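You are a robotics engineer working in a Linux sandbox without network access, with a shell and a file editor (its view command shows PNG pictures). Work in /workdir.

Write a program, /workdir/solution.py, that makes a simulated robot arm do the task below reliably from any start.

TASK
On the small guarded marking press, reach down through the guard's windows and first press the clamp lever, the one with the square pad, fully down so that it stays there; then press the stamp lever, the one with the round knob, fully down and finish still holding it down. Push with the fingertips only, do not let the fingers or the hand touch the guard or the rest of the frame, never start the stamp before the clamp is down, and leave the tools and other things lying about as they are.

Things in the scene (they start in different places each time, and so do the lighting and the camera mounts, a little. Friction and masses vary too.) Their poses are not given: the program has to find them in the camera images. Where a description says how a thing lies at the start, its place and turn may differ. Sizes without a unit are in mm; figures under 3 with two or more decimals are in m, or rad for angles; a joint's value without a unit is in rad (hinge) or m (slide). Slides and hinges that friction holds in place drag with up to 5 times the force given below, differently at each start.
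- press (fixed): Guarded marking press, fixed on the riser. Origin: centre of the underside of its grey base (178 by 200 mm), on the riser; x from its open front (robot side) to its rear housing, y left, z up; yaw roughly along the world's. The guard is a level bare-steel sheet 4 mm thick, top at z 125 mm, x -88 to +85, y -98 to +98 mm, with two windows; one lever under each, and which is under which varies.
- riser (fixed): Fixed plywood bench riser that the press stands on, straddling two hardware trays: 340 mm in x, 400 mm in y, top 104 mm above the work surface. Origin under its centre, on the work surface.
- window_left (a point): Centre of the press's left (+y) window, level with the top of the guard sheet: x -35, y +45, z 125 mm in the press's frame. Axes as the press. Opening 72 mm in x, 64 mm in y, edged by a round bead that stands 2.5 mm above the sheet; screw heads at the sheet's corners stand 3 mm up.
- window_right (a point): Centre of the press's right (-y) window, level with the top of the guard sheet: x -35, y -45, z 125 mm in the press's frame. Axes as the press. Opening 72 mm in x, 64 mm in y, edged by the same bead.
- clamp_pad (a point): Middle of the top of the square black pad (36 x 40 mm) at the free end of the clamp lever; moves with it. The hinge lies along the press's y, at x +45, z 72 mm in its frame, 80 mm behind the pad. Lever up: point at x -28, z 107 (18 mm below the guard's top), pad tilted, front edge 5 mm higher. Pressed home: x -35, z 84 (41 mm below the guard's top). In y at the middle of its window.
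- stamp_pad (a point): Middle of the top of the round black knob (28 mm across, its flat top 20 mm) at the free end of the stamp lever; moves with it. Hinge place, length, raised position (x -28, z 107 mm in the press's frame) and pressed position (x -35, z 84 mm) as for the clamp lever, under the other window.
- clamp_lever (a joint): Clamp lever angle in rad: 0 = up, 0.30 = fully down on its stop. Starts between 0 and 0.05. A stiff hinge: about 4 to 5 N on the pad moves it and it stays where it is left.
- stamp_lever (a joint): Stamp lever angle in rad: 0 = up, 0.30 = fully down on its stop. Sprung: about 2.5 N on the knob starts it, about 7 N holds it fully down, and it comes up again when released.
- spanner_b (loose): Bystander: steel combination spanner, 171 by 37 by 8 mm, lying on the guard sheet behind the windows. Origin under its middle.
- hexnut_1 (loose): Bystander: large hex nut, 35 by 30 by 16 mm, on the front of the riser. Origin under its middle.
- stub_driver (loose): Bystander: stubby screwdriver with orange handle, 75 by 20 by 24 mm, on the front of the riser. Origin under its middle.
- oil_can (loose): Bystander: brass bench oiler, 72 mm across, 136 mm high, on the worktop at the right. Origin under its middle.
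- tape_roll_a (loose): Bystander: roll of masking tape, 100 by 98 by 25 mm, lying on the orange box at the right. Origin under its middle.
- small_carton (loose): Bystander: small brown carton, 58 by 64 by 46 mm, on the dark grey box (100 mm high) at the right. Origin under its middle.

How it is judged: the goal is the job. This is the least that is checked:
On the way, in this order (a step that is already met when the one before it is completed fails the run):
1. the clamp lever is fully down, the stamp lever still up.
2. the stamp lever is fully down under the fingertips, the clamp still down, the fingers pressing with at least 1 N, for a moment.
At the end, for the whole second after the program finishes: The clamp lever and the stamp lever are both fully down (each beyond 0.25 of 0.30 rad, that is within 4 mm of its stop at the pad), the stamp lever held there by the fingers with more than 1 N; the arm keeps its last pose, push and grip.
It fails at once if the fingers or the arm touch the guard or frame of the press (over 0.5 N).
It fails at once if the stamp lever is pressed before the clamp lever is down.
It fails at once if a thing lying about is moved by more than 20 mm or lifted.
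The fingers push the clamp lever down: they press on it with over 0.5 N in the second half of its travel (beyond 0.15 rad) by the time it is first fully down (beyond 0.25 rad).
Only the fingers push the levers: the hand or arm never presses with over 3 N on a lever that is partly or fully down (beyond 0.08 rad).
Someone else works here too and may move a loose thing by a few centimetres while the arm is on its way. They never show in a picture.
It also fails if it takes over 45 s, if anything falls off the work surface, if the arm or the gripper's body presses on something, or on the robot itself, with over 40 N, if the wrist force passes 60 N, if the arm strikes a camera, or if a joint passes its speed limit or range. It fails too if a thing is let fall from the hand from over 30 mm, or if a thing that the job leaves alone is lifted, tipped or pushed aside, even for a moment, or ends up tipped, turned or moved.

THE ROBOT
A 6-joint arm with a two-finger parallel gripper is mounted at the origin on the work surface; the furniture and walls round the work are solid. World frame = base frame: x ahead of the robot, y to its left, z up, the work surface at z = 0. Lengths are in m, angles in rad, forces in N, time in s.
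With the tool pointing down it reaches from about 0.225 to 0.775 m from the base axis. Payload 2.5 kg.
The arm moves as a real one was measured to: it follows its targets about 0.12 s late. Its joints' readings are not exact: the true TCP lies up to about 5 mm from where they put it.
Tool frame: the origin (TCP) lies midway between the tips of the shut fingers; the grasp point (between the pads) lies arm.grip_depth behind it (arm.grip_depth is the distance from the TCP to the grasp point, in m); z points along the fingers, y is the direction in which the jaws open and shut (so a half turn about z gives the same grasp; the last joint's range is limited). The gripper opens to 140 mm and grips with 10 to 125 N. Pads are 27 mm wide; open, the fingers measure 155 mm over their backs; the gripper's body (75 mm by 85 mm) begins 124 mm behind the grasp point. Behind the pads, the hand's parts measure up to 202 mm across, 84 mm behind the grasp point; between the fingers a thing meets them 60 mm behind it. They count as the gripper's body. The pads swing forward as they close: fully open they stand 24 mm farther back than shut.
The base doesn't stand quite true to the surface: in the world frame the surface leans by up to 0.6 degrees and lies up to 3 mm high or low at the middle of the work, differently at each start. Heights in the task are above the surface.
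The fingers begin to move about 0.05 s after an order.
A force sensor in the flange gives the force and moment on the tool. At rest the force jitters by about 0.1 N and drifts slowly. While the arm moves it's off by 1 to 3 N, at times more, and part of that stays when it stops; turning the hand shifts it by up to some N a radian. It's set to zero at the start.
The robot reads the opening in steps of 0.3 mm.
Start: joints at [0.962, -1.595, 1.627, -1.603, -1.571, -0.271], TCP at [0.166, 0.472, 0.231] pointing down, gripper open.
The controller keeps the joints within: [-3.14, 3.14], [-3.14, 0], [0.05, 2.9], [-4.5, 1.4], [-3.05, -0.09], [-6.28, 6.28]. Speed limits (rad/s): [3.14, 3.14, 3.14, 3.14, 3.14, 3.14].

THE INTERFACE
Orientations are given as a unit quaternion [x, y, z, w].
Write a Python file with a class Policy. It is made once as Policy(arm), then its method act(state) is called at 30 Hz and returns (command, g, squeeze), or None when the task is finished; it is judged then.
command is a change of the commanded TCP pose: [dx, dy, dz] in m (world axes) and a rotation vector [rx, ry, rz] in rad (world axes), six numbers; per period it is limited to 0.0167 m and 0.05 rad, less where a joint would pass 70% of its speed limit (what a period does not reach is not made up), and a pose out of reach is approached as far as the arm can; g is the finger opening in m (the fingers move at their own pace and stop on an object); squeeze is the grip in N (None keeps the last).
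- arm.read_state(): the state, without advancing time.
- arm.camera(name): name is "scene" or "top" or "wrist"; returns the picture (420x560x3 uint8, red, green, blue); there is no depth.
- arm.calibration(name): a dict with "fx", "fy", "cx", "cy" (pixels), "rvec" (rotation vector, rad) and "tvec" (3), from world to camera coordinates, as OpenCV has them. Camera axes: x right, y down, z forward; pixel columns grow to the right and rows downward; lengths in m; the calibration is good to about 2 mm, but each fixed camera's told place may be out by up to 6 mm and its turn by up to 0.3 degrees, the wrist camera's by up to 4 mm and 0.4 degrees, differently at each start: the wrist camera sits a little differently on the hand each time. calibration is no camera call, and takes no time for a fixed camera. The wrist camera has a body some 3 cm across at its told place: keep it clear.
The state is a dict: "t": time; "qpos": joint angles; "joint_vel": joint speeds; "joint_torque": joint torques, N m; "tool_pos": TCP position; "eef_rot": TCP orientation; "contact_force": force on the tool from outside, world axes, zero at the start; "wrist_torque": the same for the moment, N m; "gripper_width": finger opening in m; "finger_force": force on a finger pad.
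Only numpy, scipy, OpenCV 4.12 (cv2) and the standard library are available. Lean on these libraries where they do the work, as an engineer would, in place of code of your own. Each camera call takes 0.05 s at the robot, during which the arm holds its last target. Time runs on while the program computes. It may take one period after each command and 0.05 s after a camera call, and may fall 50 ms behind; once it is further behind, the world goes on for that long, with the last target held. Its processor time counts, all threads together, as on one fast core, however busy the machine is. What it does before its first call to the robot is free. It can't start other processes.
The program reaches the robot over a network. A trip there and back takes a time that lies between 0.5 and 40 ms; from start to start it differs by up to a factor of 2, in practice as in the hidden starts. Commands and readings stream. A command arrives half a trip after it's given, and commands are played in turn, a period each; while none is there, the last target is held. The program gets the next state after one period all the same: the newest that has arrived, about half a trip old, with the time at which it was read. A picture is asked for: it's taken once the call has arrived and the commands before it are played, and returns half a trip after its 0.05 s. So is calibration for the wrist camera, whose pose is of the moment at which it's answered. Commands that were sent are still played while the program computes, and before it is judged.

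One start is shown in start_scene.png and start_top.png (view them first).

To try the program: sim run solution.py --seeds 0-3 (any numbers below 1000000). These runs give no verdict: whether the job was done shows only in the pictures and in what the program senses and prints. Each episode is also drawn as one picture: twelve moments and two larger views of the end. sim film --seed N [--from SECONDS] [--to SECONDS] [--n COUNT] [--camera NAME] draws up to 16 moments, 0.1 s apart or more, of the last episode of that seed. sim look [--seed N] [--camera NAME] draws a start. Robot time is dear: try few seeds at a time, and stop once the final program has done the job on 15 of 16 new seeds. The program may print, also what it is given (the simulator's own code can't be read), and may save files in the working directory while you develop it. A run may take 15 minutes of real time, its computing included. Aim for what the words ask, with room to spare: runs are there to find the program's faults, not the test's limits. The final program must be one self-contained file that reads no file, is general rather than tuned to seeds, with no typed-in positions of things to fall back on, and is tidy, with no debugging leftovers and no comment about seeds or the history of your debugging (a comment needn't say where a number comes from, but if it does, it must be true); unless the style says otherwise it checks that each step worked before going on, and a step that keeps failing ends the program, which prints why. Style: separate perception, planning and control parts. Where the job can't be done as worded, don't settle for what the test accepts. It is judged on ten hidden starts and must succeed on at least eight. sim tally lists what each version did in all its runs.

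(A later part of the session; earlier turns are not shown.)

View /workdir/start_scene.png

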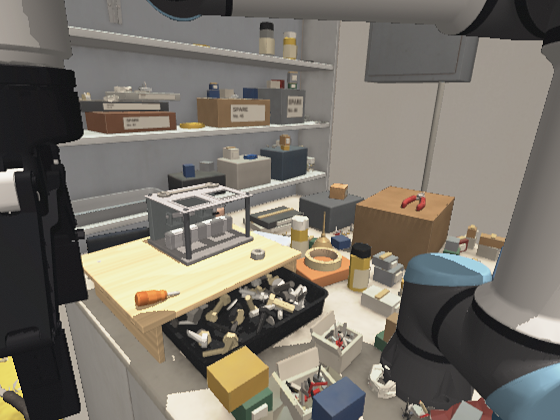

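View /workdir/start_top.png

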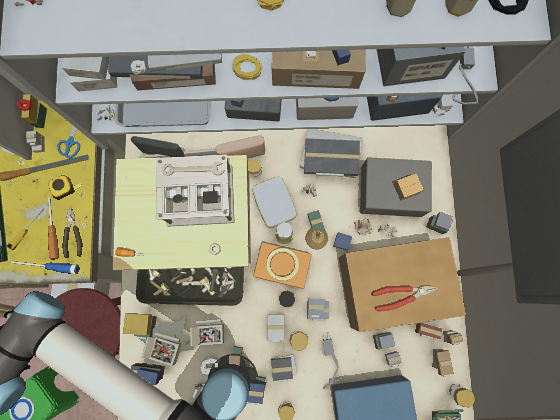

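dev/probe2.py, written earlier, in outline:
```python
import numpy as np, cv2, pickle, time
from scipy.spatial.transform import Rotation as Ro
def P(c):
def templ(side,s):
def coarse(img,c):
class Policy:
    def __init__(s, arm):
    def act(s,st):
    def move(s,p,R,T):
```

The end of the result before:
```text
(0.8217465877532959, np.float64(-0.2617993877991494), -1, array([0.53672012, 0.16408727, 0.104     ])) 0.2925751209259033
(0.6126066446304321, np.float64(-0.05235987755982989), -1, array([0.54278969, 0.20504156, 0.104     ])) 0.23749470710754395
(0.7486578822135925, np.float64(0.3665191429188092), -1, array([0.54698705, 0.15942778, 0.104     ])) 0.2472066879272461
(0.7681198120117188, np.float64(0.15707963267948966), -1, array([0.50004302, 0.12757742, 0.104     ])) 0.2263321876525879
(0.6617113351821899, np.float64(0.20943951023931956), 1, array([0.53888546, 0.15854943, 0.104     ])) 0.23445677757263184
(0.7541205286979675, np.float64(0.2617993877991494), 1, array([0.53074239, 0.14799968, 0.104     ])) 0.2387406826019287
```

```bash
cd /workdir; sim run dev/probe2.py --seeds 1-2;sim run dev/probe2.py --seeds 6; python3 -c "
import cv2,numpy as np,pickle,glob
rows=[]
for f in sorted(glob.glob('dev/q_*')):
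    d=pickle.load(open(f,'rb'));print(f)
    rows.append(np.hstack([d[k][0] for k in('w0','w1','w2','s2')]))
cv2.imwrite('dev/w.png',np.vstack(rows)[...,::-1])
"
```

View /workdir/dev/w.png

```text
seed 1: ran (9.99 s, 0.2 s of it while the program computed)
  peaks (forces smoothed over 0.04 s; joint_speed as a share of its limit): {'wrist_N': 0.93, 'joint_speed': 0.28}
  printed:
    (0.8342210054397583, np.float64(-0.2617993877991494), -1, array([0.5131218, 0.1455638, 0.104    ])) 0.25
    [ 1.41254551e-06 -2.65565551e-08  2.66671642e-06] [-7.45470438  1.62004261 -0.44252937] 0.0 [ 0.065868 -1.637352  1.429728 -1.363164 -1.570788  0.32766 ]
    [-7.59047440e-07  8.86941636e-07  3.34425182e-06] [-7.00025077  1.2466292   0.51901023] 0.0 [ 0.042744 -1.5753    1.421976 -1.417464 -1.5708    0.304548]
    [-2.85966516e-06  4.88433849e-06  3.24904941e-06] [-6.77538274  0.96501752  0.20165013] 0.0 [ 0.127596 -1.522044  1.47006  -1.518804 -1.5708    0.3894  ]
    [-9.05771391e-07  4.03044802e-07  3.88672424e-06] [-7.15972765  0.9533022   0.0764693 ] 0.0 [-0.049152 -1.640964  1.5876   -1.517424 -1.5708    0.212652]
seed 2: ran (9.98 s, 0.2 s of it while the program computed)
  peaks (forces smoothed over 0.04 s; joint_speed as a share of its limit): {'wrist_N': 0.96, 'joint_speed': 0.26}
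  printed:
    (0.6160002946853638, np.float64(-0.05235987755982989), -1, array([0.53916577, 0.19321502, 0.104     ])) 0.25
    [-2.25780064e-07 -6.69950987e-07  2.68897474e-07] [-2.41047656 -1.04022692  0.43083038] 0.0 [ 0.130788 -1.55394   1.348608 -1.365468 -1.5708    0.183132]
    [7.92713120e-07 1.57271292e-06 2.61258836e-06] [-2.55187485 -1.11041651  0.52061772] 0.0 [ 0.118632 -1.484568  1.327176 -1.413396 -1.5708    0.170988]
    [-1.65610846e-06  5.44801393e-06 -2.15641780e-06] [-1.58509818 -1.59823527  0.1480345 ] 0.0 [ 0.201024 -1.445832  1.38666  -1.511628 -1.5708    0.25338 ]
    [ 2.86838630e-07 -1.58495106e-06  4.46230670e-06] [-1.79284153 -0.82211547 -0.35844348] 0.0 [ 0.031956 -1.535688  1.484328 -1.519428 -1.5708    0.084324]
seed 1 drawn, picture: /workdir/pics/film_3_1.png
seed 2 drawn, picture: /workdir/pics/film_3_2.png
2 run
seed 6: ran (9.99 s, 0.2 s of it while the program computed)
  peaks (forces smoothed over 0.04 s; joint_speed as a share of its limit): {'wrist_N': 0.96, 'joint_speed': 0.33}
  printed:
    (0.7664996385574341, np.float64(0.2617993877991494), 1, array([0.50409398, 0.13154178, 0.104     ])) 0.25
    [-6.41021869e-07  3.79507148e-07 -8.14255387e-07] [ 2.24362453 -2.89608987 -0.40495385] 0.0 [-0.047448 -1.694592  1.480932 -1.35714  -1.5708   -0.309252]
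    [-1.92326811e-07  3.99299916e-06  4.74058086e-06] [ 1.89356219 -3.58811329  0.42972342] 0.0 [-0.024576 -1.61832   1.463772 -1.41624  -1.5708   -0.286368]
    [-4.22772162e-06  2.36216439e-06 -1.27571865e-06] [ 2.58502476 -3.36249876  0.07547462] 0.0 [ 0.068856 -1.623744  1.57152  -1.518576 -1.5708   -0.192948]
    [-3.74220110e-06  3.15687833e-06  2.25763735e-06] [ 2.4203497  -2.63727517  0.03072062] 0.0 [-0.11544  -1.622208  1.57008  -1.518672 -1.5708   -0.37722 ]
seed 6 drawn, picture: /workdir/pics/film_4_6.png
1 run
dev/q_19875.pkl
dev/q_7316.pkl
dev/q_91302.pkl
```

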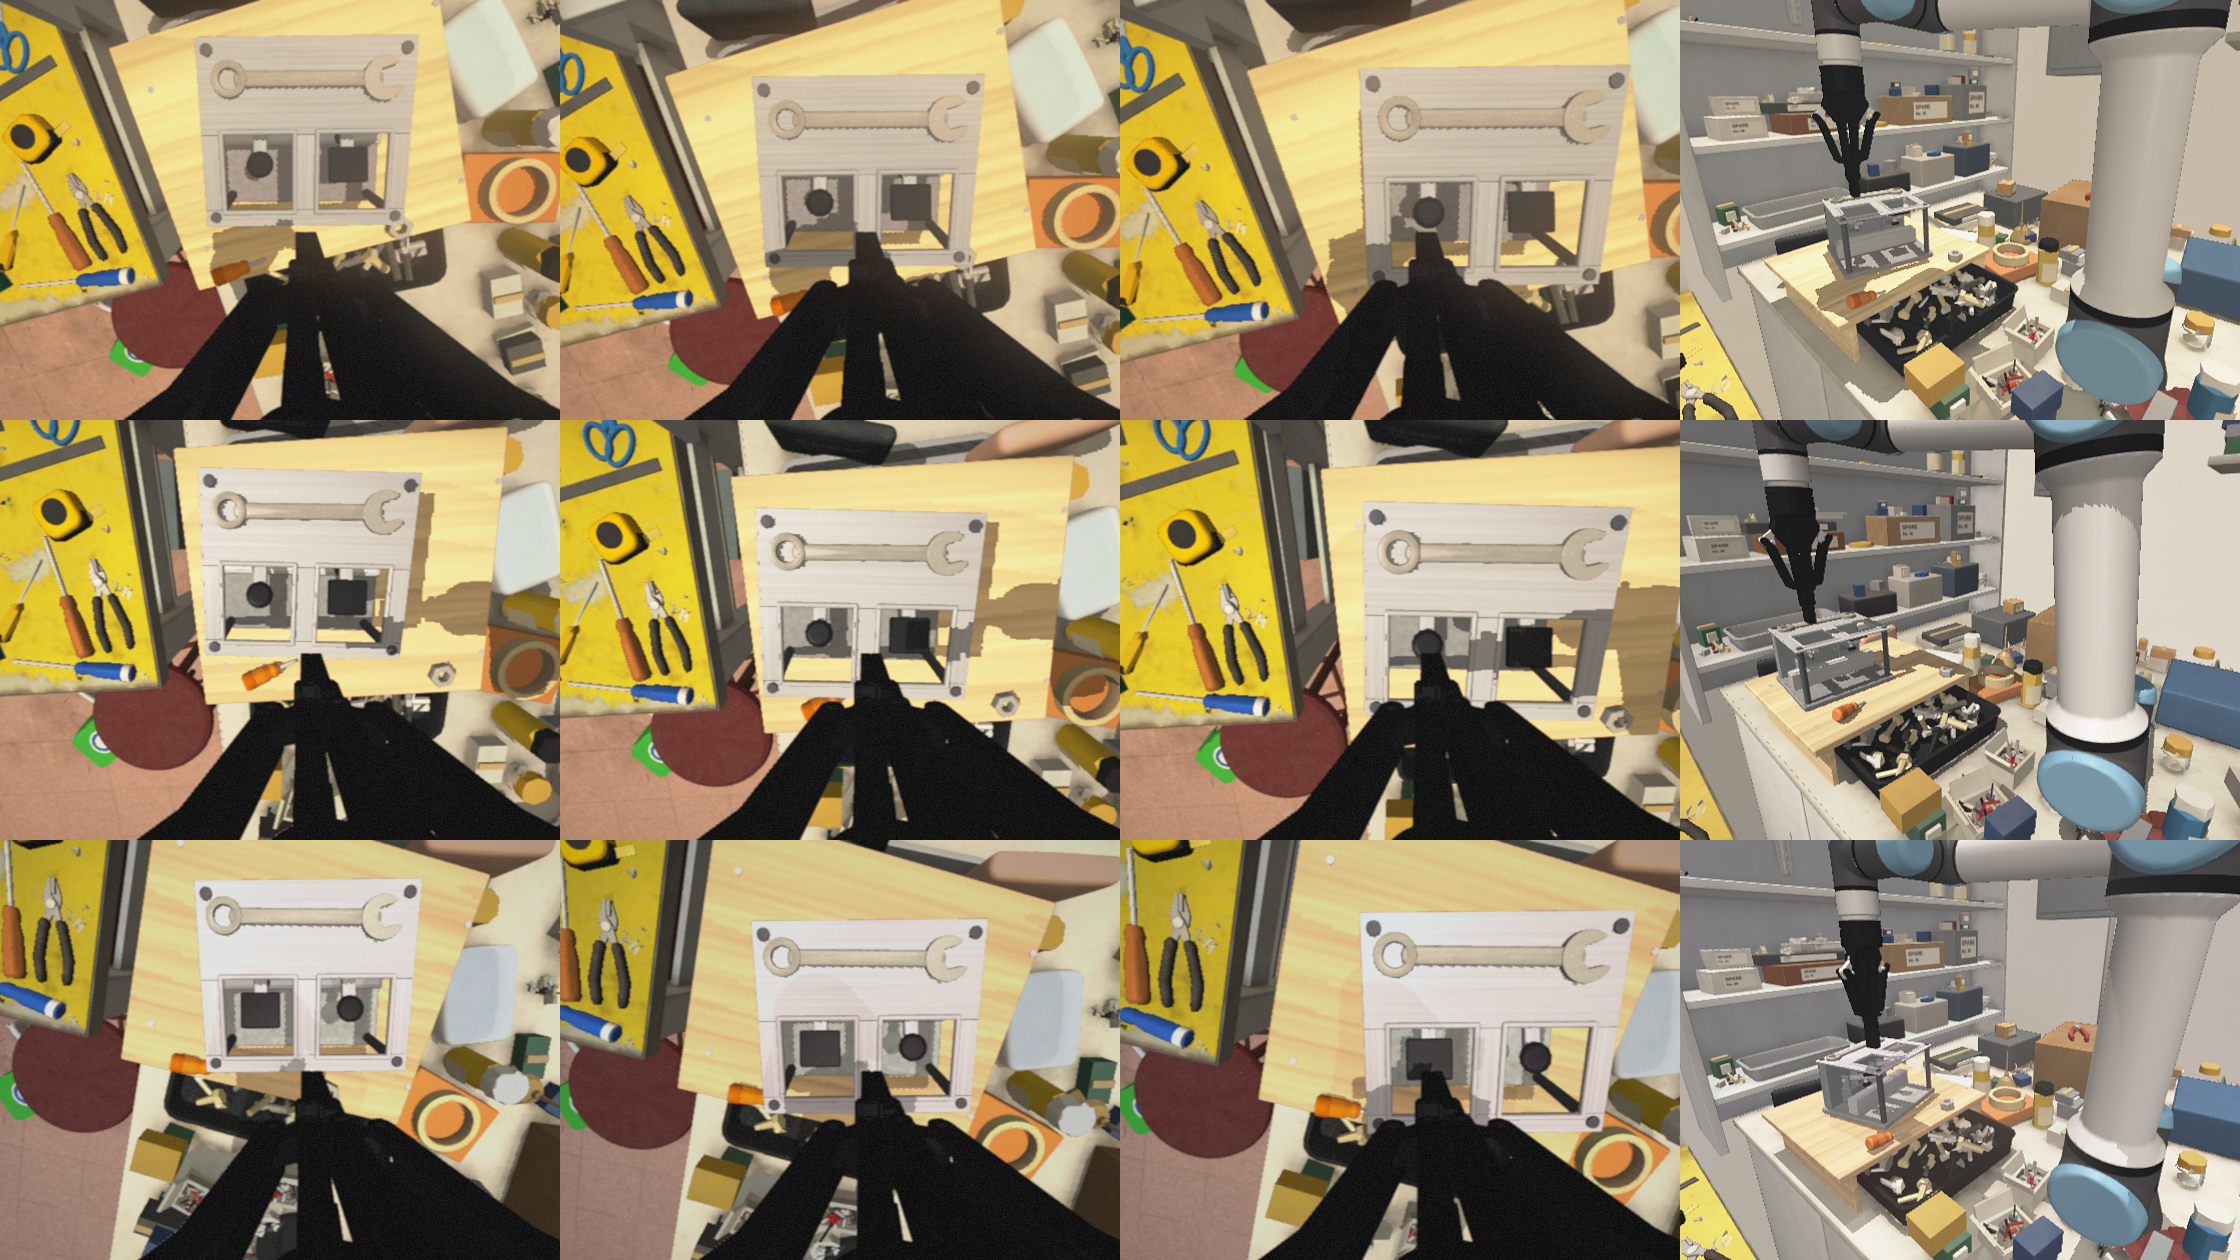

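```bash
cd /workdir; cat > dev/v.py <<'E'
import sys;sys.path.insert(0,'dev')
from probe2 import *
import glob
rows=[]
for f in sorted(glob.glob('dev/q_*')):
    d=pickle.load(open(f,'rb'));m,yaw,side,o=d['coarse'];R=Ro.from_euler('z',yaw).as_matrix()
    img,c,st=d['w0'];s=.0004;n=560
    A=np.r_[np.c_[R[:,:2]*s,o+R@[-n*s/2,-n*s/2,.125]],[[0,0,1]]]
    w=cv2.warpPerspective(img,P(c)@A,(n,n),flags=cv2.INTER_CUBIC|cv2.WARP_INVERSE_MAP)
    px=lambda x,y:(round(x/s+n/2),round(y/s+n/2))
    for r in((-.088,-.098,.085,.098),(-.071,.013,.001,.077),(-.071,-.013,.001,-.077)):cv2.rectangle(w,px(*r[:2]),px(*r[2:]),(255,0,0))
    out=[w]
    for k in('w1','s2'):
        img,c,st=d[k];Rt=Ro.from_quat(st['eef_rot'])
        pr=lambda q:(lambda h:h[:2]/h[2])(P(c)@np.r_[st['tool_pos']+Rt.apply(q),1])
        u0=(pr([0,0,-.03])-40).astype(int)
        z=cv2.resize((255*(img[u0[1]:u0[1]+80,u0[0]:u0[0]+80]/255.)**.5).astype(np.uint8),None,fx=7,fy=7,interpolation=cv2.INTER_CUBIC)
        for x in(-.0135,.0135):
          for y in(-.0075,.0075):
            for zz in (0,-.045):
              cv2.circle(z,tuple(((pr([x,y,zz])-u0+.5)*7).astype(int).tolist()),2,(255,0,0) if zz==0 else (0,255,0),-1)
        out.append(z)
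        if k[0]=='w':
          for kk in ('w0','w1','w2','w3'):
            img,c,st=d[kk];Rt=Ro.from_quat(st['eef_rot'])
            Rc=Ro.from_rotvec(c['rvec']).inv();print(Rt.inv().apply(-Rc.apply(c['tvec'])-st['tool_pos']),(Rt.inv()*Rc).as_euler('xyz',degrees=True),c['fx'],c['cx'],c['cy'])
    rows.append(np.hstack(out))
cv2.imwrite('dev/w.png',np.vstack(rows)[...,::-1])
E
python3 dev/v.py
```

View /workdir/dev/w.png

```text
[ 0.08534783 -0.0198969  -0.22357334] [-1.45697951e+01  8.16609014e-03  9.00231031e+01] 332.2675516403779 281.00182328384943 210.45690375040957
[ 0.08534679 -0.01989282 -0.22357408] [-1.45698115e+01  8.17749215e-03  9.00233083e+01] 332.2675516403779 281.00182328384943 210.45690375040957
[ 0.08535146 -0.01989154 -0.22356699] [-1.45704942e+01  8.42732072e-03  9.00238668e+01] 332.2675516403779 281.00182328384943 210.45690375040957
[ 0.08534704 -0.01989125 -0.22357607] [-1.45694490e+01  8.83523704e-03  9.00235201e+01] 332.2675516403779 281.00182328384943 210.45690375040957
[ 0.08534684 -0.0199025  -0.2235684 ] [-1.45704358e+01  8.33481547e-03  9.00229320e+01] 332.2675516403779 281.00182328384943 210.45690375040957
[ 0.08534797 -0.01989737 -0.22357191] [-1.45697671e+01  8.21793518e-03  9.00237968e+01] 332.2675516403779 281.00182328384943 210.45690375040957
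[ 0.08534392 -0.01990186 -0.22357407] [-1.45697980e+01  8.20051013e-03  9.00229786e+01] 332.2675516403779 281.00182328384943 210.45690375040957
[ 0.08534766 -0.01989441 -0.22357506] [-1.45695797e+01  8.23961601e-03  9.00239987e+01] 332.2675516403779 281.00182328384943 210.45690375040957
[ 0.08534507 -0.01989285 -0.22357535] [-1.45696469e+01  8.39573713e-03  9.00237467e+01] 332.2675516403779 281.00182328384943 210.45690375040957
[ 0.08534719 -0.01989659 -0.22356884] [-1.45703501e+01  8.18470265e-03  9.00231094e+01] 332.2675516403779 281.00182328384943 210.45690375040957
[ 0.08534645 -0.01989428 -0.22356987] [-1.45703094e+01  8.23069750e-03  9.00236716e+01] 332.2675516403779 281.00182328384943 210.45690375040957
[ 0.08534822 -0.01989502 -0.22357445] [-1.45696132e+01  8.44635561e-03  9.00233947e+01] 332.2675516403779 281.00182328384943 210.45690375040957
```

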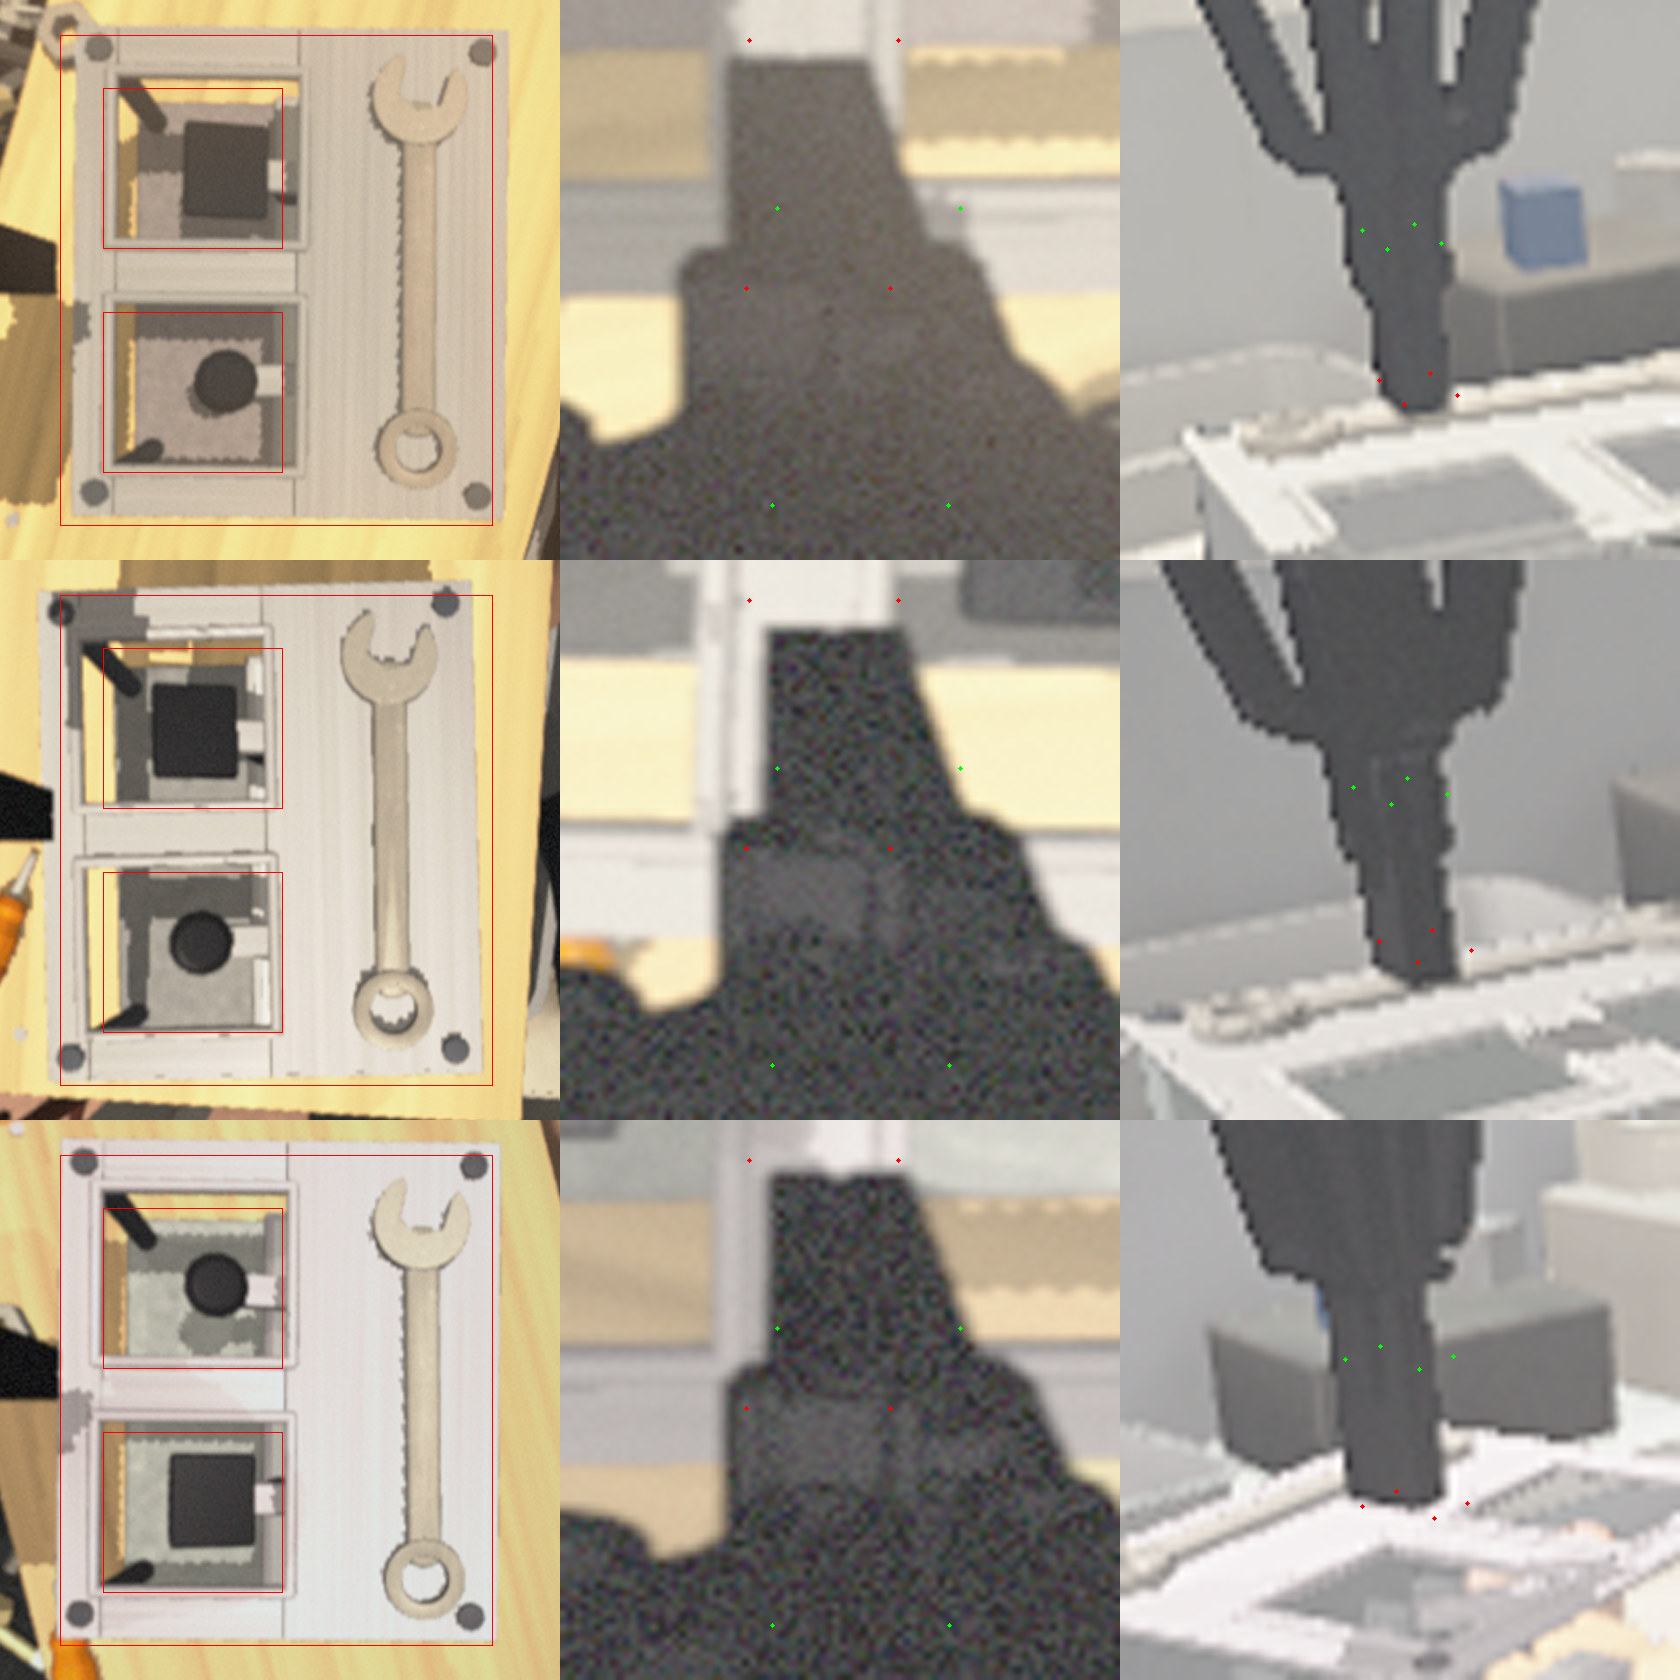

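```bash
cd /workdir; cat > solution.py <<'E'
"""Work the guarded marking press: push the clamp home, then hold the stamp down.

Perception finds the press in the top camera and refines its pose in the wrist
camera. Planning lays fingertip paths through the windows along the levers' arcs.
Control follows them with the fingers shut and feels for each lever's stop.
Units are m, rad, N and s.
"""
from dataclasses import dataclass

import cv2
import numpy as np
from scipy.optimize import least_squares
from scipy.spatial.transform import Rotation


class StepFailed(Exception):
    """A step did not have the result it should have had."""


# ------------------------------------------------------------------ the press
# Dimensions in the press's own frame.

RISER_HEIGHT = 0.104
GUARD_Z = 0.125
GUARD_X = (-0.088, 0.085)
GUARD_HALF_Y = 0.098
WINDOW_X, WINDOW_Y = -0.035, 0.045
WINDOW_HALF = (0.036, 0.032)
SCREWS = [(x, y, GUARD_Z + 0.003) for x in (-0.078, 0.075) for y in (-0.088, 0.088)]
SCREW_RADIUS = 0.0055
PAD_HALF = (0.018, 0.020)
KNOB_RADIUS = 0.014
HINGE_X, HINGE_Z = 0.045, 0.072
RAISED_X, RAISED_Z = -0.028, 0.107
HOME_X, HOME_Z = -0.035, 0.084
LEVER_SWING = 0.30


@dataclass
class Press:
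    """Pose of the press in the world, and which window the clamp is under."""
    origin: np.ndarray
    yaw: float
    clamp_side: int  # +1: left window, -1: right window

    @property
    def rotation(self):
        return Rotation.from_euler("z", self.yaw)

    def to_world(self, points):
        return self.origin + self.rotation.apply(points)


# ----------------------------------------------------------------- perception

SEARCH_CENTRE = (0.5, 0.0)  # middle of the arm's reach, straight ahead
MIN_GUARD_SCORE = 0.40
MIN_LANDMARK_SCORE = 0.55
MAX_LANDMARK_ERROR = 2.5  # pixels
MIN_LANDMARKS = 4


class View:
    """A grey picture with its projection matrix."""

    def __init__(self, image, cal):
        self.grey = cv2.cvtColor(image, cv2.COLOR_RGB2GRAY).astype(np.float32)
        intrinsics = np.array([[cal["fx"], 0, cal["cx"]], [0, cal["fy"], cal["cy"]], [0, 0, 1]])
        rotation = Rotation.from_rotvec(cal["rvec"]).as_matrix()
        self.matrix = intrinsics @ np.c_[rotation, cal["tvec"]]

    def project(self, points):
        pixels = points @ self.matrix[:, :3].T + self.matrix[:, 3]
        return pixels[..., :2] / pixels[..., 2:]

    def rectify(self, press, centre, half_size, step):
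        """Plan view of the level square round a point of the press, on its axes."""
        n = round(half_size / step)
        corner = press.to_world(np.subtract(centre, [n * step, n * step, 0]))
        plane = np.r_[np.c_[press.rotation.as_matrix()[:, :2] * step, corner], [[0, 0, 1]]]
        return cv2.warpPerspective(self.grey, self.matrix @ plane, (2 * n + 1, 2 * n + 1),
                                   flags=cv2.INTER_LINEAR | cv2.WARP_INVERSE_MAP)

    def match(self, template, press, centre, half_size, step):
        """Score and world position of a template's best match round a point of the press."""
        plan = self.rectify(press, centre, half_size, step)
        scores = cv2.matchTemplate(plan, template, cv2.TM_CCOEFF_NORMED)
        _, score, _, peak = cv2.minMaxLoc(scores)
        shift = (peak - (np.array(scores.shape[::-1]) - 1) / 2) * step
        return score, press.to_world(np.add(centre, [*shift, 0]))


def centred_grid(half_x, half_y, step):
    nx, ny = int(half_x / step), int(half_y / step)
    return np.meshgrid(np.arange(-nx, nx + 1) * step, np.arange(-ny, ny + 1) * step)


def in_box(x, y, half):
    return (abs(x) < half[0]) & (abs(y) < half[1])


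def guard_template(clamp_side, step):
    """The guard from above: light sheet, dim windows, dark screws, black pads."""
    x, y = centred_grid(GUARD_X[1], GUARD_HALF_Y, step)
    shade = np.full(x.shape, 0.75, np.float32)
    shade[in_box(x - WINDOW_X, abs(y) - WINDOW_Y, WINDOW_HALF)] = 0.45
    shade[in_box(x - RAISED_X, y - clamp_side * WINDOW_Y, PAD_HALF)] = 0.1
    shade[np.hypot(x - RAISED_X, y + clamp_side * WINDOW_Y) < KNOB_RADIUS] = 0.1
    for screw_x, screw_y, _ in SCREWS:
        shade[np.hypot(x - screw_x, y - screw_y) < SCREW_RADIUS] = 0.3
    return shade


def disc_template(radius, step, border=0.003):
    x, y = centred_grid(radius + border, radius + border, step)
    return np.float32(np.hypot(x, y) > radius)


def box_template(half, step, border=0.003):
    x, y = centred_grid(half[0] + border, half[1] + border, step)
    return np.float32(~in_box(x, y, half))


def match_guard(view, origin, yaws, half_size, step):
    """The press that best explains a view, over positions, yaws and both layouts."""
    centre = np.array([0, 0, GUARD_Z])
    candidates = []
    for side in (1, -1):
        template = guard_template(side, step)
        for yaw in yaws:
            score, found = view.match(template, Press(origin, yaw, side), centre, half_size, step)
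            candidates.append((score, Press(found - centre, yaw, side)))
    score, press = max(candidates, key=lambda candidate: candidate[0])
    if score < MIN_GUARD_SCORE:
        raise StepFailed(f"the guard is not in the picture (best match {score:.2f})")
    return press


def find_press(view):
    """Rough pose of the press, searched for over the whole reach in front of the arm."""
    origin = np.array([*SEARCH_CENTRE, RISER_HEIGHT])
    return match_guard(view, origin, np.radians(np.arange(-45, 46, 3)), 0.6, 0.003)


def find_landmarks(view, press, step=0.0005):
    """Press-frame points and pixels of the pad, the knob and the visible screws."""
    pad = (RAISED_X, press.clamp_side * WINDOW_Y, RAISED_Z)
    knob = (RAISED_X, -press.clamp_side * WINDOW_Y, RAISED_Z)
    square, disc = box_template(PAD_HALF, step), disc_template(KNOB_RADIUS, step)

    def locate(template, point):
        return view.match(template, press, point, len(template) * step / 2 + 0.006, step)

    points, places = [], []
    for name, point, shape, other in (("square pad", pad, square, disc),
                                      ("round knob", knob, disc, square)):
        score, place = locate(shape, point)
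        if score < max(MIN_LANDMARK_SCORE, locate(other, point)[0]):
            raise StepFailed(f"the {name} is not clearly seen in its window")
        points.append(point)
        places.append(place)
    for point in SCREWS:
        score, place = locate(disc_template(SCREW_RADIUS, step), point)
        if score >= MIN_LANDMARK_SCORE:
            points.append(point)
            places.append(place)
    return np.array(points), view.project(np.array(places))


def refine_press(view, rough):
    """Position, height and yaw of the press fitted to its landmarks in a close view."""
    guess = match_guard(view, rough.origin, rough.yaw + np.radians(np.arange(-6, 7)), 0.135, 0.001)
    points, pixels = find_landmarks(view, guess)

    def errors(pose):
        placed = Press(pose[:3], pose[3], guess.clamp_side).to_world(points)
        return (view.project(placed) - pixels).ravel()

    fit = least_squares(errors, np.r_[guess.origin, guess.yaw], loss="cauchy", x_scale="jac")
    agreeing = np.sum(np.linalg.norm(fit.fun.reshape(-1, 2), axis=1) < MAX_LANDMARK_ERROR)
    if agreeing < MIN_LANDMARKS:
        raise StepFailed(f"only {agreeing} landmarks agree on the pose of the press")
    return Press(fit.x[:3], fit.x[3], guess.clamp_side)


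# ------------------------------------------------------------------- planning

# TCP positions in the press's frame from which the wrist camera sees the whole guard.
VIEWPOINTS = [(-0.070, 0.0, 0.21), (-0.095, -0.025, 0.20), (-0.060, 0.010, 0.25)]
TRAVEL_Z = GUARD_Z + 0.10
HOVER_Z = GUARD_Z + 0.025
FINGERTIP_HALF_WIDTH = 0.0135


def tool_rotation(press):
    """Fingers down and square to the windows, the wrist camera towards the rear."""
    return press.rotation * Rotation.from_euler("x", np.pi)


class Stroke:
    """The TCP's path for one lever, as a function of world height.

    It drops straight through the window, then follows the arc of the point of the
    lever under the fingertips' front edge, so that they do not scrape over the pad.
    """

    def __init__(self, press, side):
        self.press, self.y = press, side * WINDOW_Y
        self.hover_z, self.guard_z, self.home_z = press.origin[2] + np.array([HOVER_Z, GUARD_Z, HOME_Z])
        tilt = np.linspace(0, LEVER_SWING, 16)
        length, rise = HINGE_X - HOME_X + FINGERTIP_HALF_WIDTH, HOME_Z - HINGE_Z
        self.arc_x = HINGE_X - length * np.cos(tilt) + rise * np.sin(tilt) + FINGERTIP_HALF_WIDTH
        self.arc_z = press.origin[2] + HINGE_Z + length * np.sin(tilt) + rise * np.cos(tilt)

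    def at(self, z):
        x = np.interp(z, self.arc_z, self.arc_x)
        return self.press.to_world([x, self.y, z - self.press.origin[2]])


# -------------------------------------------------------------------- control

PERIOD = 1 / 30
SQUEEZE = 60.0
MOVE_SPEED, TURN_SPEED = 0.20, 0.65  # averages over a move
PUSH_SPEED, CREEP_SPEED = 0.012, 0.003
STOP_TOLERANCE = 0.008  # how far from its expected height a lever's stop may be
STOP_FORCE = 8.0  # rise over the lever's own resistance that marks its stop
FORCE_LIMIT = 42.0
ATTEMPTS = 3


class Controller:
    """Motions, written as generators that yield one TCP pose change per period."""

    def __init__(self, state):
        self.state = state
        self.target = np.array(state["tool_pos"])
        self.rotation = Rotation.from_quat(state["eef_rot"])
        self.force_bias = np.zeros(3)

    @property
    def force(self):
        return self.state["contact_force"] - self.force_bias

    @property
    def height(self):
        return self.state["tool_pos"][2]

    def step_to(self, position, turn=(0, 0, 0)):
        change = np.r_[position - self.target, turn]
        self.target = position
        self.rotation = Rotation.from_rotvec(turn) * self.rotation
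        return change

    def wait(self, duration):
        for _ in range(round(duration / PERIOD)):
            yield np.zeros(6)

    def move(self, goal, rotation=None):
        """Straight minimum-jerk move."""
        start = self.target
        turn = np.zeros(3) if rotation is None else (rotation * self.rotation.inv()).as_rotvec()
        duration = max(np.linalg.norm(goal - start) / MOVE_SPEED, np.linalg.norm(turn) / TURN_SPEED, 0.7)
        u = np.linspace(0, 1, int(duration / PERIOD) + 2)
        progress = u ** 3 * (10 - 15 * u + 6 * u ** 2)
        for done, share in zip(progress[1:], np.diff(progress)):
            yield self.step_to(start + done * (goal - start), share * turn)

    def go(self, goal, rotation=None):
        """Move through free space and wait until the arm is at rest at the goal."""
        yield from self.move(goal, rotation)
        for hold in self.wait(1.5):
            turn = self.rotation * Rotation.from_quat(self.state["eef_rot"]).inv()
            if (np.linalg.norm(self.state["tool_pos"] - goal) < 0.001 and turn.magnitude() < 0.01
                    and np.abs(self.state["joint_vel"]).max() < 0.01):
                return
            yield hold
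        raise StepFailed("the arm did not reach its goal")

    def await_shut_fingers(self):
        for hold in self.wait(2.0):
            if self.state["gripper_width"] < 0.002:
                return
            yield hold
        raise StepFailed("the fingers did not shut")

    def resting_force(self):
        """Let the arm settle and return the mean force on the tool."""
        yield from self.wait(0.25)
        samples = []
        for hold in self.wait(0.15):
            yield hold
            samples.append(self.force)
        return np.mean(samples, axis=0)

    def tare(self):
        self.force_bias = self.force_bias + (yield from self.resting_force())

    def lower(self, stroke, speed):
        if np.linalg.norm(self.force) > FORCE_LIMIT:
            raise StepFailed(f"the push passed {FORCE_LIMIT:.0f} N before a stop was found")
        return self.step_to(stroke.at(self.target[2] - speed * PERIOD))

    def push_to_stop(self, stroke, stop_z):
        """Push a lever until it bears on its stop, which is expected near stop_z."""
        while self.target[2] > stop_z + STOP_TOLERANCE + 0.002:
            yield self.lower(stroke, PUSH_SPEED)
        samples = []
        while self.target[2] > stop_z + STOP_TOLERANCE:
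            yield self.lower(stroke, CREEP_SPEED)
            samples.append(self.force[2])
        resistance = np.median(samples)
        while self.force[2] < resistance + STOP_FORCE:
            if self.height < stop_z - STOP_TOLERANCE:
                raise StepFailed("no stop was felt under the fingertips")
            yield self.lower(stroke, CREEP_SPEED)
        yield from self.resting_force()
        return self.height


# ------------------------------------------------------------------- sequence

class Policy:
    def __init__(self, arm):
        self.arm = arm
        self.control = Controller(arm.read_state())
        self.job = self.run()

    def act(self, state):
        self.control.state = state
        try:
            change = next(self.job, None)
        except StepFailed as failure:
            print(f"Giving up: {failure}.")
            return None
        return None if change is None else (change, 0.0, SQUEEZE)

    def run(self):
        press = yield from self.locate_press()
        yield from self.control.await_shut_fingers()
        clamp, stamp = Stroke(press, press.clamp_side), Stroke(press, -press.clamp_side)
        for stroke in clamp, stamp:
            yield from self.control.go(stroke.at(stroke.hover_z), tool_rotation(press))
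            yield from self.control.go(stroke.at(stroke.guard_z))
            yield from self.control.tare()
            z = yield from self.control.push_to_stop(stroke, stroke.home_z)
            print(z - stroke.home_z, self.control.force)
            if stroke is clamp:
                yield from self.control.go(stroke.at(stroke.hover_z))

    def look(self, camera):
        return View(self.arm.camera(camera), self.arm.calibration(camera))

    def locate_press(self):
        rough = find_press(self.look("top"))
        yield from self.control.move(np.r_[self.control.target[:2], rough.origin[2] + TRAVEL_Z])
        yield from self.control.go(rough.to_world(VIEWPOINTS[0]), tool_rotation(rough))
        return refine_press(self.look("wrist"), rough)
E
cat > dev/tail.py <<'E'

import pickle
_P=Policy;_rp=refine_press;LOG={'st':[],'im':[]}
def refine_press(v,r):
    p=_rp(v,r);LOG['press']=(p.origin,p.yaw,p.clamp_side);print('rough',r,'fine',p);return p
class Policy(_P):
    def look(s,c):
        i,k=s.arm.camera(c),s.arm.calibration(c);LOG['im'].append((c,i,k));return View(i,k)
    def act(s,st):
        r=_P.act(s,st)
        LOG['st'].append(np.r_[st['t'],st['tool_pos'],s.control.target,s.control.force,st['gripper_width']])
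        if r is None:
            s.look('wrist');s.look('scene')
            n=int(LOG['im'][0][1].sum())%100000;print('log',n)
            pickle.dump(LOG,open('/workdir/dev/l_%d.pkl'%n,'wb'))
        return r
E
cat > dev/t.py <<'E'
import sys;sys.path.insert(0,'.')
from solution import *
import glob,pickle
np.set_printoptions(precision=4,suppress=True,linewidth=160)
for f in sorted(glob.glob('dev/q_*')):
    d=pickle.load(open(f,'rb'));r=find_press(View(*d['top'][:2]));print(r)
    for k in('w0','w1'):
        v=View(*d[k][:2])
        try:p=refine_press(v,r)
        except StepFailed as e: print(e);continue
        a,b=find_landmarks(v,p);print(' ',p,(v.project(p.to_world(a))-b).ravel().round(1))
E
python3 dev/t.py; python3 -c "import matplotlib"
```

```text
Press(origin=array([0.5112, 0.1461, 0.104 ]), yaw=np.float64(-0.2617993877991494), clamp_side=-1)
  Press(origin=array([0.5165, 0.1416, 0.103 ]), yaw=np.float64(-0.25209388952992556), clamp_side=-1) [ 1.  -1.   0.5 -0.5 -0.6  1.   0.1  1.  -0.   0.6  0.   0. ]
  Press(origin=array([0.5163, 0.141 , 0.1028]), yaw=np.float64(-0.2513484002739727), clamp_side=-1) [ 1.  -0.5  0.5 -0.  -0.6  0.5 -0.   0.   0.   0.   0.   0. ]
Press(origin=array([0.5372, 0.1933, 0.104 ]), yaw=np.float64(-0.05235987755982989), clamp_side=-1)
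  Press(origin=array([0.5314, 0.1898, 0.1046]), yaw=np.float64(-0.07554728256534263), clamp_side=-1) [ 1.  -0.5  0.   0.  -0.7  1.4  0.   1.   0.   0.   0.  -0. ]
only 1 landmarks agree on the pose of the press
Press(origin=array([0.5051, 0.1318, 0.104 ]), yaw=np.float64(0.2617993877991494), clamp_side=1)
  Press(origin=array([0.5054, 0.1279, 0.1083]), yaw=np.float64(0.2706202027196667), clamp_side=1) [-0.  -1.   0.  -0.5 -0.   0.5  0.5  0.5  0.   0.   0.   0. ]
  Press(origin=array([0.5054, 0.1277, 0.1087]), yaw=np.float64(0.2703435017928874), clamp_side=1) [-0.  -1.  -0.5  0.  -0.6  0.5  0.   0.5  0.   0.   0.   0. ]
Traceback (most recent call last):
  File "<string>", line 1, in <module>
    import matplotlib
ModuleNotFoundError: No module named 'matplotlib'
```

```bash
cd /workdir; cat > dev/t2.py <<'E'
import sys;sys.path.insert(0,'.')
from solution import *
import glob,pickle
np.set_printoptions(precision=4,suppress=True,linewidth=160)
for f in sorted(glob.glob('dev/q_*')):
    d=pickle.load(open(f,'rb'));r=find_press(View(*d['top'][:2]))
    for k in('w0','w1'):
        v=View(*d[k][:2])
        g=match_guard(v, r.origin, r.yaw + np.radians(np.arange(-6, 7)), 0.135, 0.001)
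        a,b=find_landmarks(v,g)
        e=lambda p:(v.project(Press(p[:3],p[3],1).to_world(a))-b).ravel()
        x=np.r_[g.origin,g.yaw];print(x,e(x).round(1))
        for kw in(dict(loss='cauchy',x_scale='jac'),dict(loss='soft_l1')):
            s=least_squares(e,x,**kw);print('   ',s.x,s.fun.round(1),s.nfev,s.status)
E
python3 dev/t2.py
```

```text
[ 0.5175  0.1424  0.104  -0.2443] [ 0.6 -2.  -0.5 -1.  -0.5 -0.5 -0.4  1.  -1.6 -1.8 -2.3 -0.6]
    [ 0.5165  0.1416  0.103  -0.2521] [ 1.1 -1.   0.3 -0.7 -0.5  0.7  0.2  0.8 -0.3  0.2 -0.2 -0.2] 8 2
    [ 0.5165  0.1417  0.1029 -0.2523] [ 1.1 -1.   0.3 -0.7 -0.6  0.7  0.1  0.8 -0.4  0.3 -0.2 -0.2] 8 3
[ 0.5204  0.1417  0.104  -0.2443] [-0.4 -4.5 -1.1 -3.  -0.8 -3.4 -1.8 -2.4 -2.  -5.7 -3.3 -4.4]
    [ 0.5163  0.141   0.1028 -0.2513] [ 0.7 -0.7  0.6  0.2 -0.4  0.4 -0.1  0.2 -0.3  0.  -0.1 -0.2] 13 2
    [ 0.5163  0.1411  0.1028 -0.2514] [ 0.7 -0.7  0.5  0.2 -0.4  0.4 -0.1  0.2 -0.4  0.1 -0.1 -0.2] 11 2
[ 0.534   0.1905  0.104  -0.0698] [ 0.2 -3.4 -0.5 -2.5 -0.9 -1.5 -0.6 -1.5 -1.9 -3.7 -1.2 -2.5]
    [ 0.5314  0.1898  0.1046 -0.0755] [ 0.9 -0.6  0.2 -0.2 -0.5  1.6 -0.1  0.7 -0.5 -0.1  0.3 -0.1] 14 2
    [ 0.5315  0.1898  0.1043 -0.075 ] [ 0.9 -0.8  0.2 -0.3 -0.5  1.4 -0.   0.5 -0.7 -0.2  0.3 -0.1] 9 2
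[ 0.537   0.1913  0.104  -0.0873] [-1.  -5.4 -2.4 -6.  -2.7 -3.5 -3.2 -5.9 -1.  -5.6 -1.9 -8.2]
    [ 0.5361  0.1895  0.1065 -0.0878] [ 1.3 -4.  -0.7 -4.6  0.  -1.6 -1.8 -4.1  2.3 -4.8 -0.3 -7.5] 7 3
    [ 0.5314  0.1897  0.1035 -0.0766] [ 0.9 -0.6 -0.  -0.2 -0.3  0.7  0.1  0.2 -0.4  0.  -0.  -0.1] 12 2
[0.5059 0.1289 0.104  0.2793] [-0.6 -2.  -1.4 -1.9 -1.9 -1.9  0.9 -1.  -3.4 -1.2 -0.5  1.3]
    [0.5054 0.1279 0.1083 0.2706] [-0.2 -1.  -0.  -0.2 -0.4  0.8  0.3  0.3  0.1 -0.3  0.1  0.2] 14 3
    [0.5053 0.1279 0.1083 0.2709] [-0.2 -1.   0.  -0.2 -0.3  0.8  0.3  0.3  0.  -0.3  0.1  0.3] 9 4
[0.5078 0.1295 0.104  0.2793] [-0.6 -3.9 -1.9 -4.4 -2.2 -4.8  0.8 -3.4 -3.8 -4.3 -0.7 -1.9]
    [0.5054 0.1277 0.1087 0.2703] [-0.1 -0.5 -0.2 -0.2 -0.4  0.6  0.3  0.5  0.  -0.4  0.2  0.1] 12 4
    [0.5055 0.1277 0.1087 0.2704] [-0.  -0.5 -0.2 -0.2 -0.4  0.6  0.4  0.5  0.  -0.4  0.2  0.1] 11 3
```

```bash
cd /workdir; sed -i 's/loss="cauchy", x_scale="jac"/loss="soft_l1"/; s|step / 2 + 0.006|step / 2 + 0.010|' solution.py; python3 dev/t.py | cut -c1-110; cat solution.py dev/tail.py > dev/log.py; sim run dev/log.py --seeds 1-2
cat > dev/tr.py <<'E'
import sys,pickle,numpy as np,cv2
rows=[]
for f in sys.argv[1:]:
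    d=pickle.load(open(f,'rb'));s=np.array(d['st']);z0=d['press'][0][2]+.084
    im=np.full((330,1700,3),255,np.uint8);Y=lambda v:270-v*6
    for v in range(-10,45,5):cv2.line(im,(0,Y(v)),(1700,Y(v)),(220,)*3);cv2.putText(im,str(v),(0,Y(v)),0,.4,0)
    for t in range(5,30):cv2.putText(im,str(t),((t-5)*75,325),0,.4,0)
    for v,c in(((s[:,3]-z0)*1e3,(0,0,0)),(s[:,7],(0,0,255)),(s[:,8],(0,170,0)),(s[:,9],(255,0,0))):
        cv2.polylines(im,[np.c_[(s[:,0]-5)*75,Y(v)].astype(np.int32)],0,c)
    cv2.putText(im,f,(1500,20),0,.5,0);rows.append(im)
cv2.imwrite('dev/tr.png',np.vstack(rows))
E
python3 dev/tr.py $(ls -tr dev/l_*)
```

View /workdir/dev/tr.png

```text
Press(origin=array([0.5112, 0.1461, 0.104 ]), yaw=np.float64(-0.2617993877991494), clamp_side=-1)
  Press(origin=array([0.5165, 0.1417, 0.1029]), yaw=np.float64(-0.2523274421410013), clamp_side=-1) [ 1.  -1. 
  Press(origin=array([0.5163, 0.1411, 0.1028]), yaw=np.float64(-0.2514433550092193), clamp_side=-1) [ 1.  -0.5
Press(origin=array([0.5372, 0.1933, 0.104 ]), yaw=np.float64(-0.05235987755982989), clamp_side=-1)
  Press(origin=array([0.5315, 0.1898, 0.1043]), yaw=np.float64(-0.07501586323932259), clamp_side=-1) [ 0.5 -0.
  Press(origin=array([0.5311, 0.1896, 0.1033]), yaw=np.float64(-0.0751155481183492), clamp_side=-1) [ 1.  -0.5
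Press(origin=array([0.5051, 0.1318, 0.104 ]), yaw=np.float64(0.2617993877991494), clamp_side=1)
  Press(origin=array([0.5053, 0.1279, 0.1083]), yaw=np.float64(0.2709461442429891), clamp_side=1) [-0.  -1.   
  Press(origin=array([0.5055, 0.1277, 0.1087]), yaw=np.float64(0.2703808242170295), clamp_side=1) [-0.  -1.  -
seed 1: ran (22.52 s, 0.34 s of it while the program computed)
  peaks (forces smoothed over 0.04 s; joint_speed as a share of its limit): {'wrist_N': 21.69, 'joint_speed': 0.25}
  printed:
    rough Press(origin=array([0.51118995, 0.14608143, 0.104     ]), yaw=np.float64(-0.2617993877991494), clamp_side=-1) fine Press(origin=array([0.51668102, 0.14163772, 0.10303377]), yaw=np.float64(-0.2530319806666987), clamp_side=-1)
    0.001903214407494136 [-4.02148448 -0.75886016 20.9089625 ]
    0.0016734157981387054 [-6.66186104 -1.59674771 15.8516724 ]
    log 19875
seed 2: ran (21.49 s, 0.31 s of it while the program computed)
  peaks (forces smoothed over 0.04 s; joint_speed as a share of its limit): {'wrist_N': 16.31, 'joint_speed': 0.25}
  printed:
    rough Press(origin=array([0.53716851, 0.19331969, 0.104     ]), yaw=np.float64(-0.05235987755982989), clamp_side=-1) fine Press(origin=array([0.53153696, 0.18966763, 0.10399424]), yaw=np.float64(-0.07638804321434889), clamp_side=-1)
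    0.002718078741119012 [-0.0758095   0.40952178 15.90137979]
    0.003290369320939679 [-4.25486133e+00  1.41421142e-02  1.57510483e+01]
    log 7316
seed 1 drawn, picture: /workdir/pics/film_6_1.png
seed 2 drawn, picture: /workdir/pics/film_6_2.png
2 run
```

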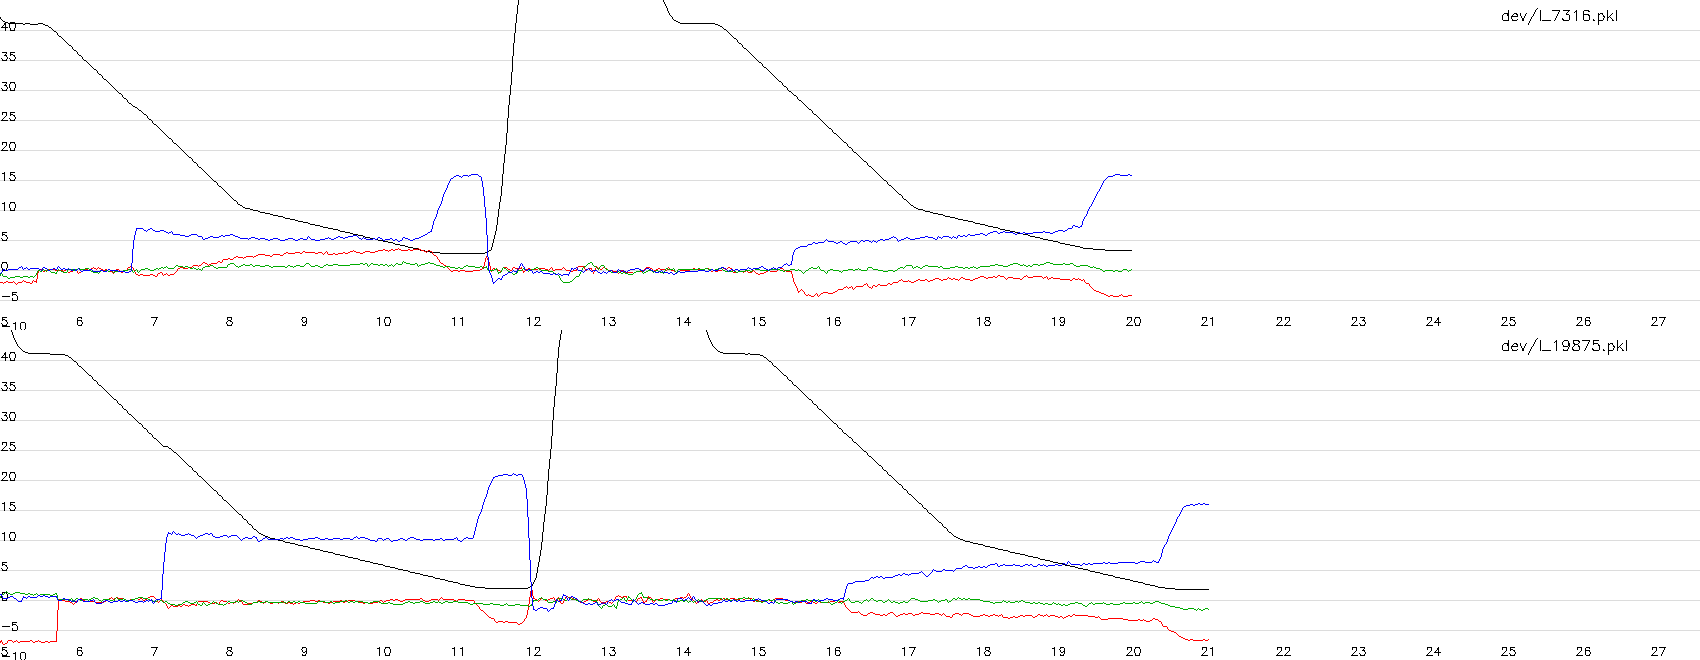

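View /workdir/pics/film_6_1.png

```bash
cd /workdir; sim film --seed 2 --from 5 --to 21 --n 12 --camera wrist
```

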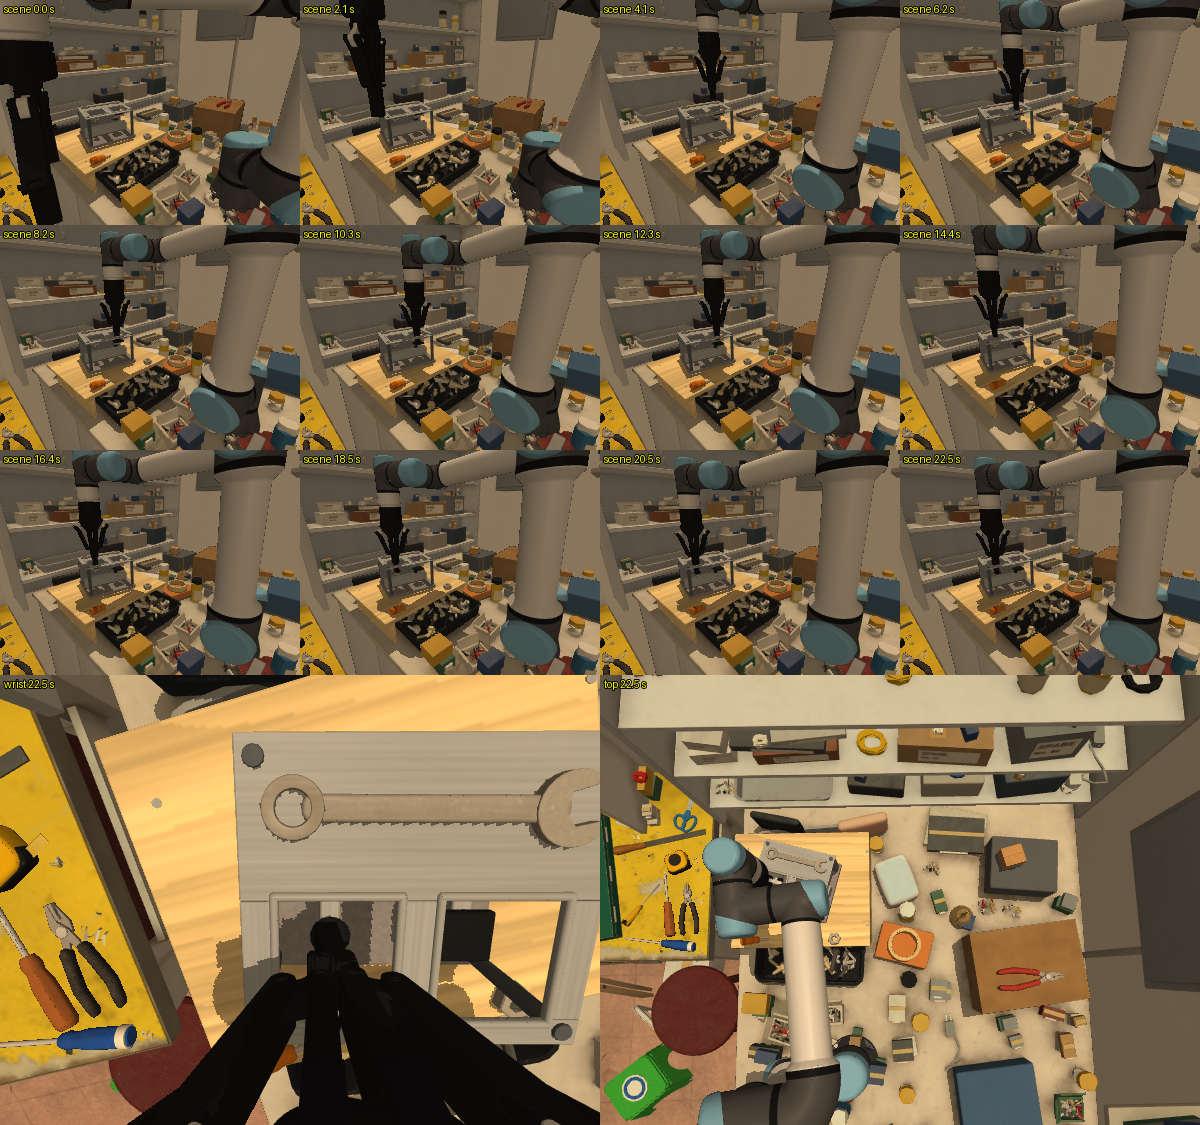

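```text
picture: /workdir/pics/part_0_2.png
```

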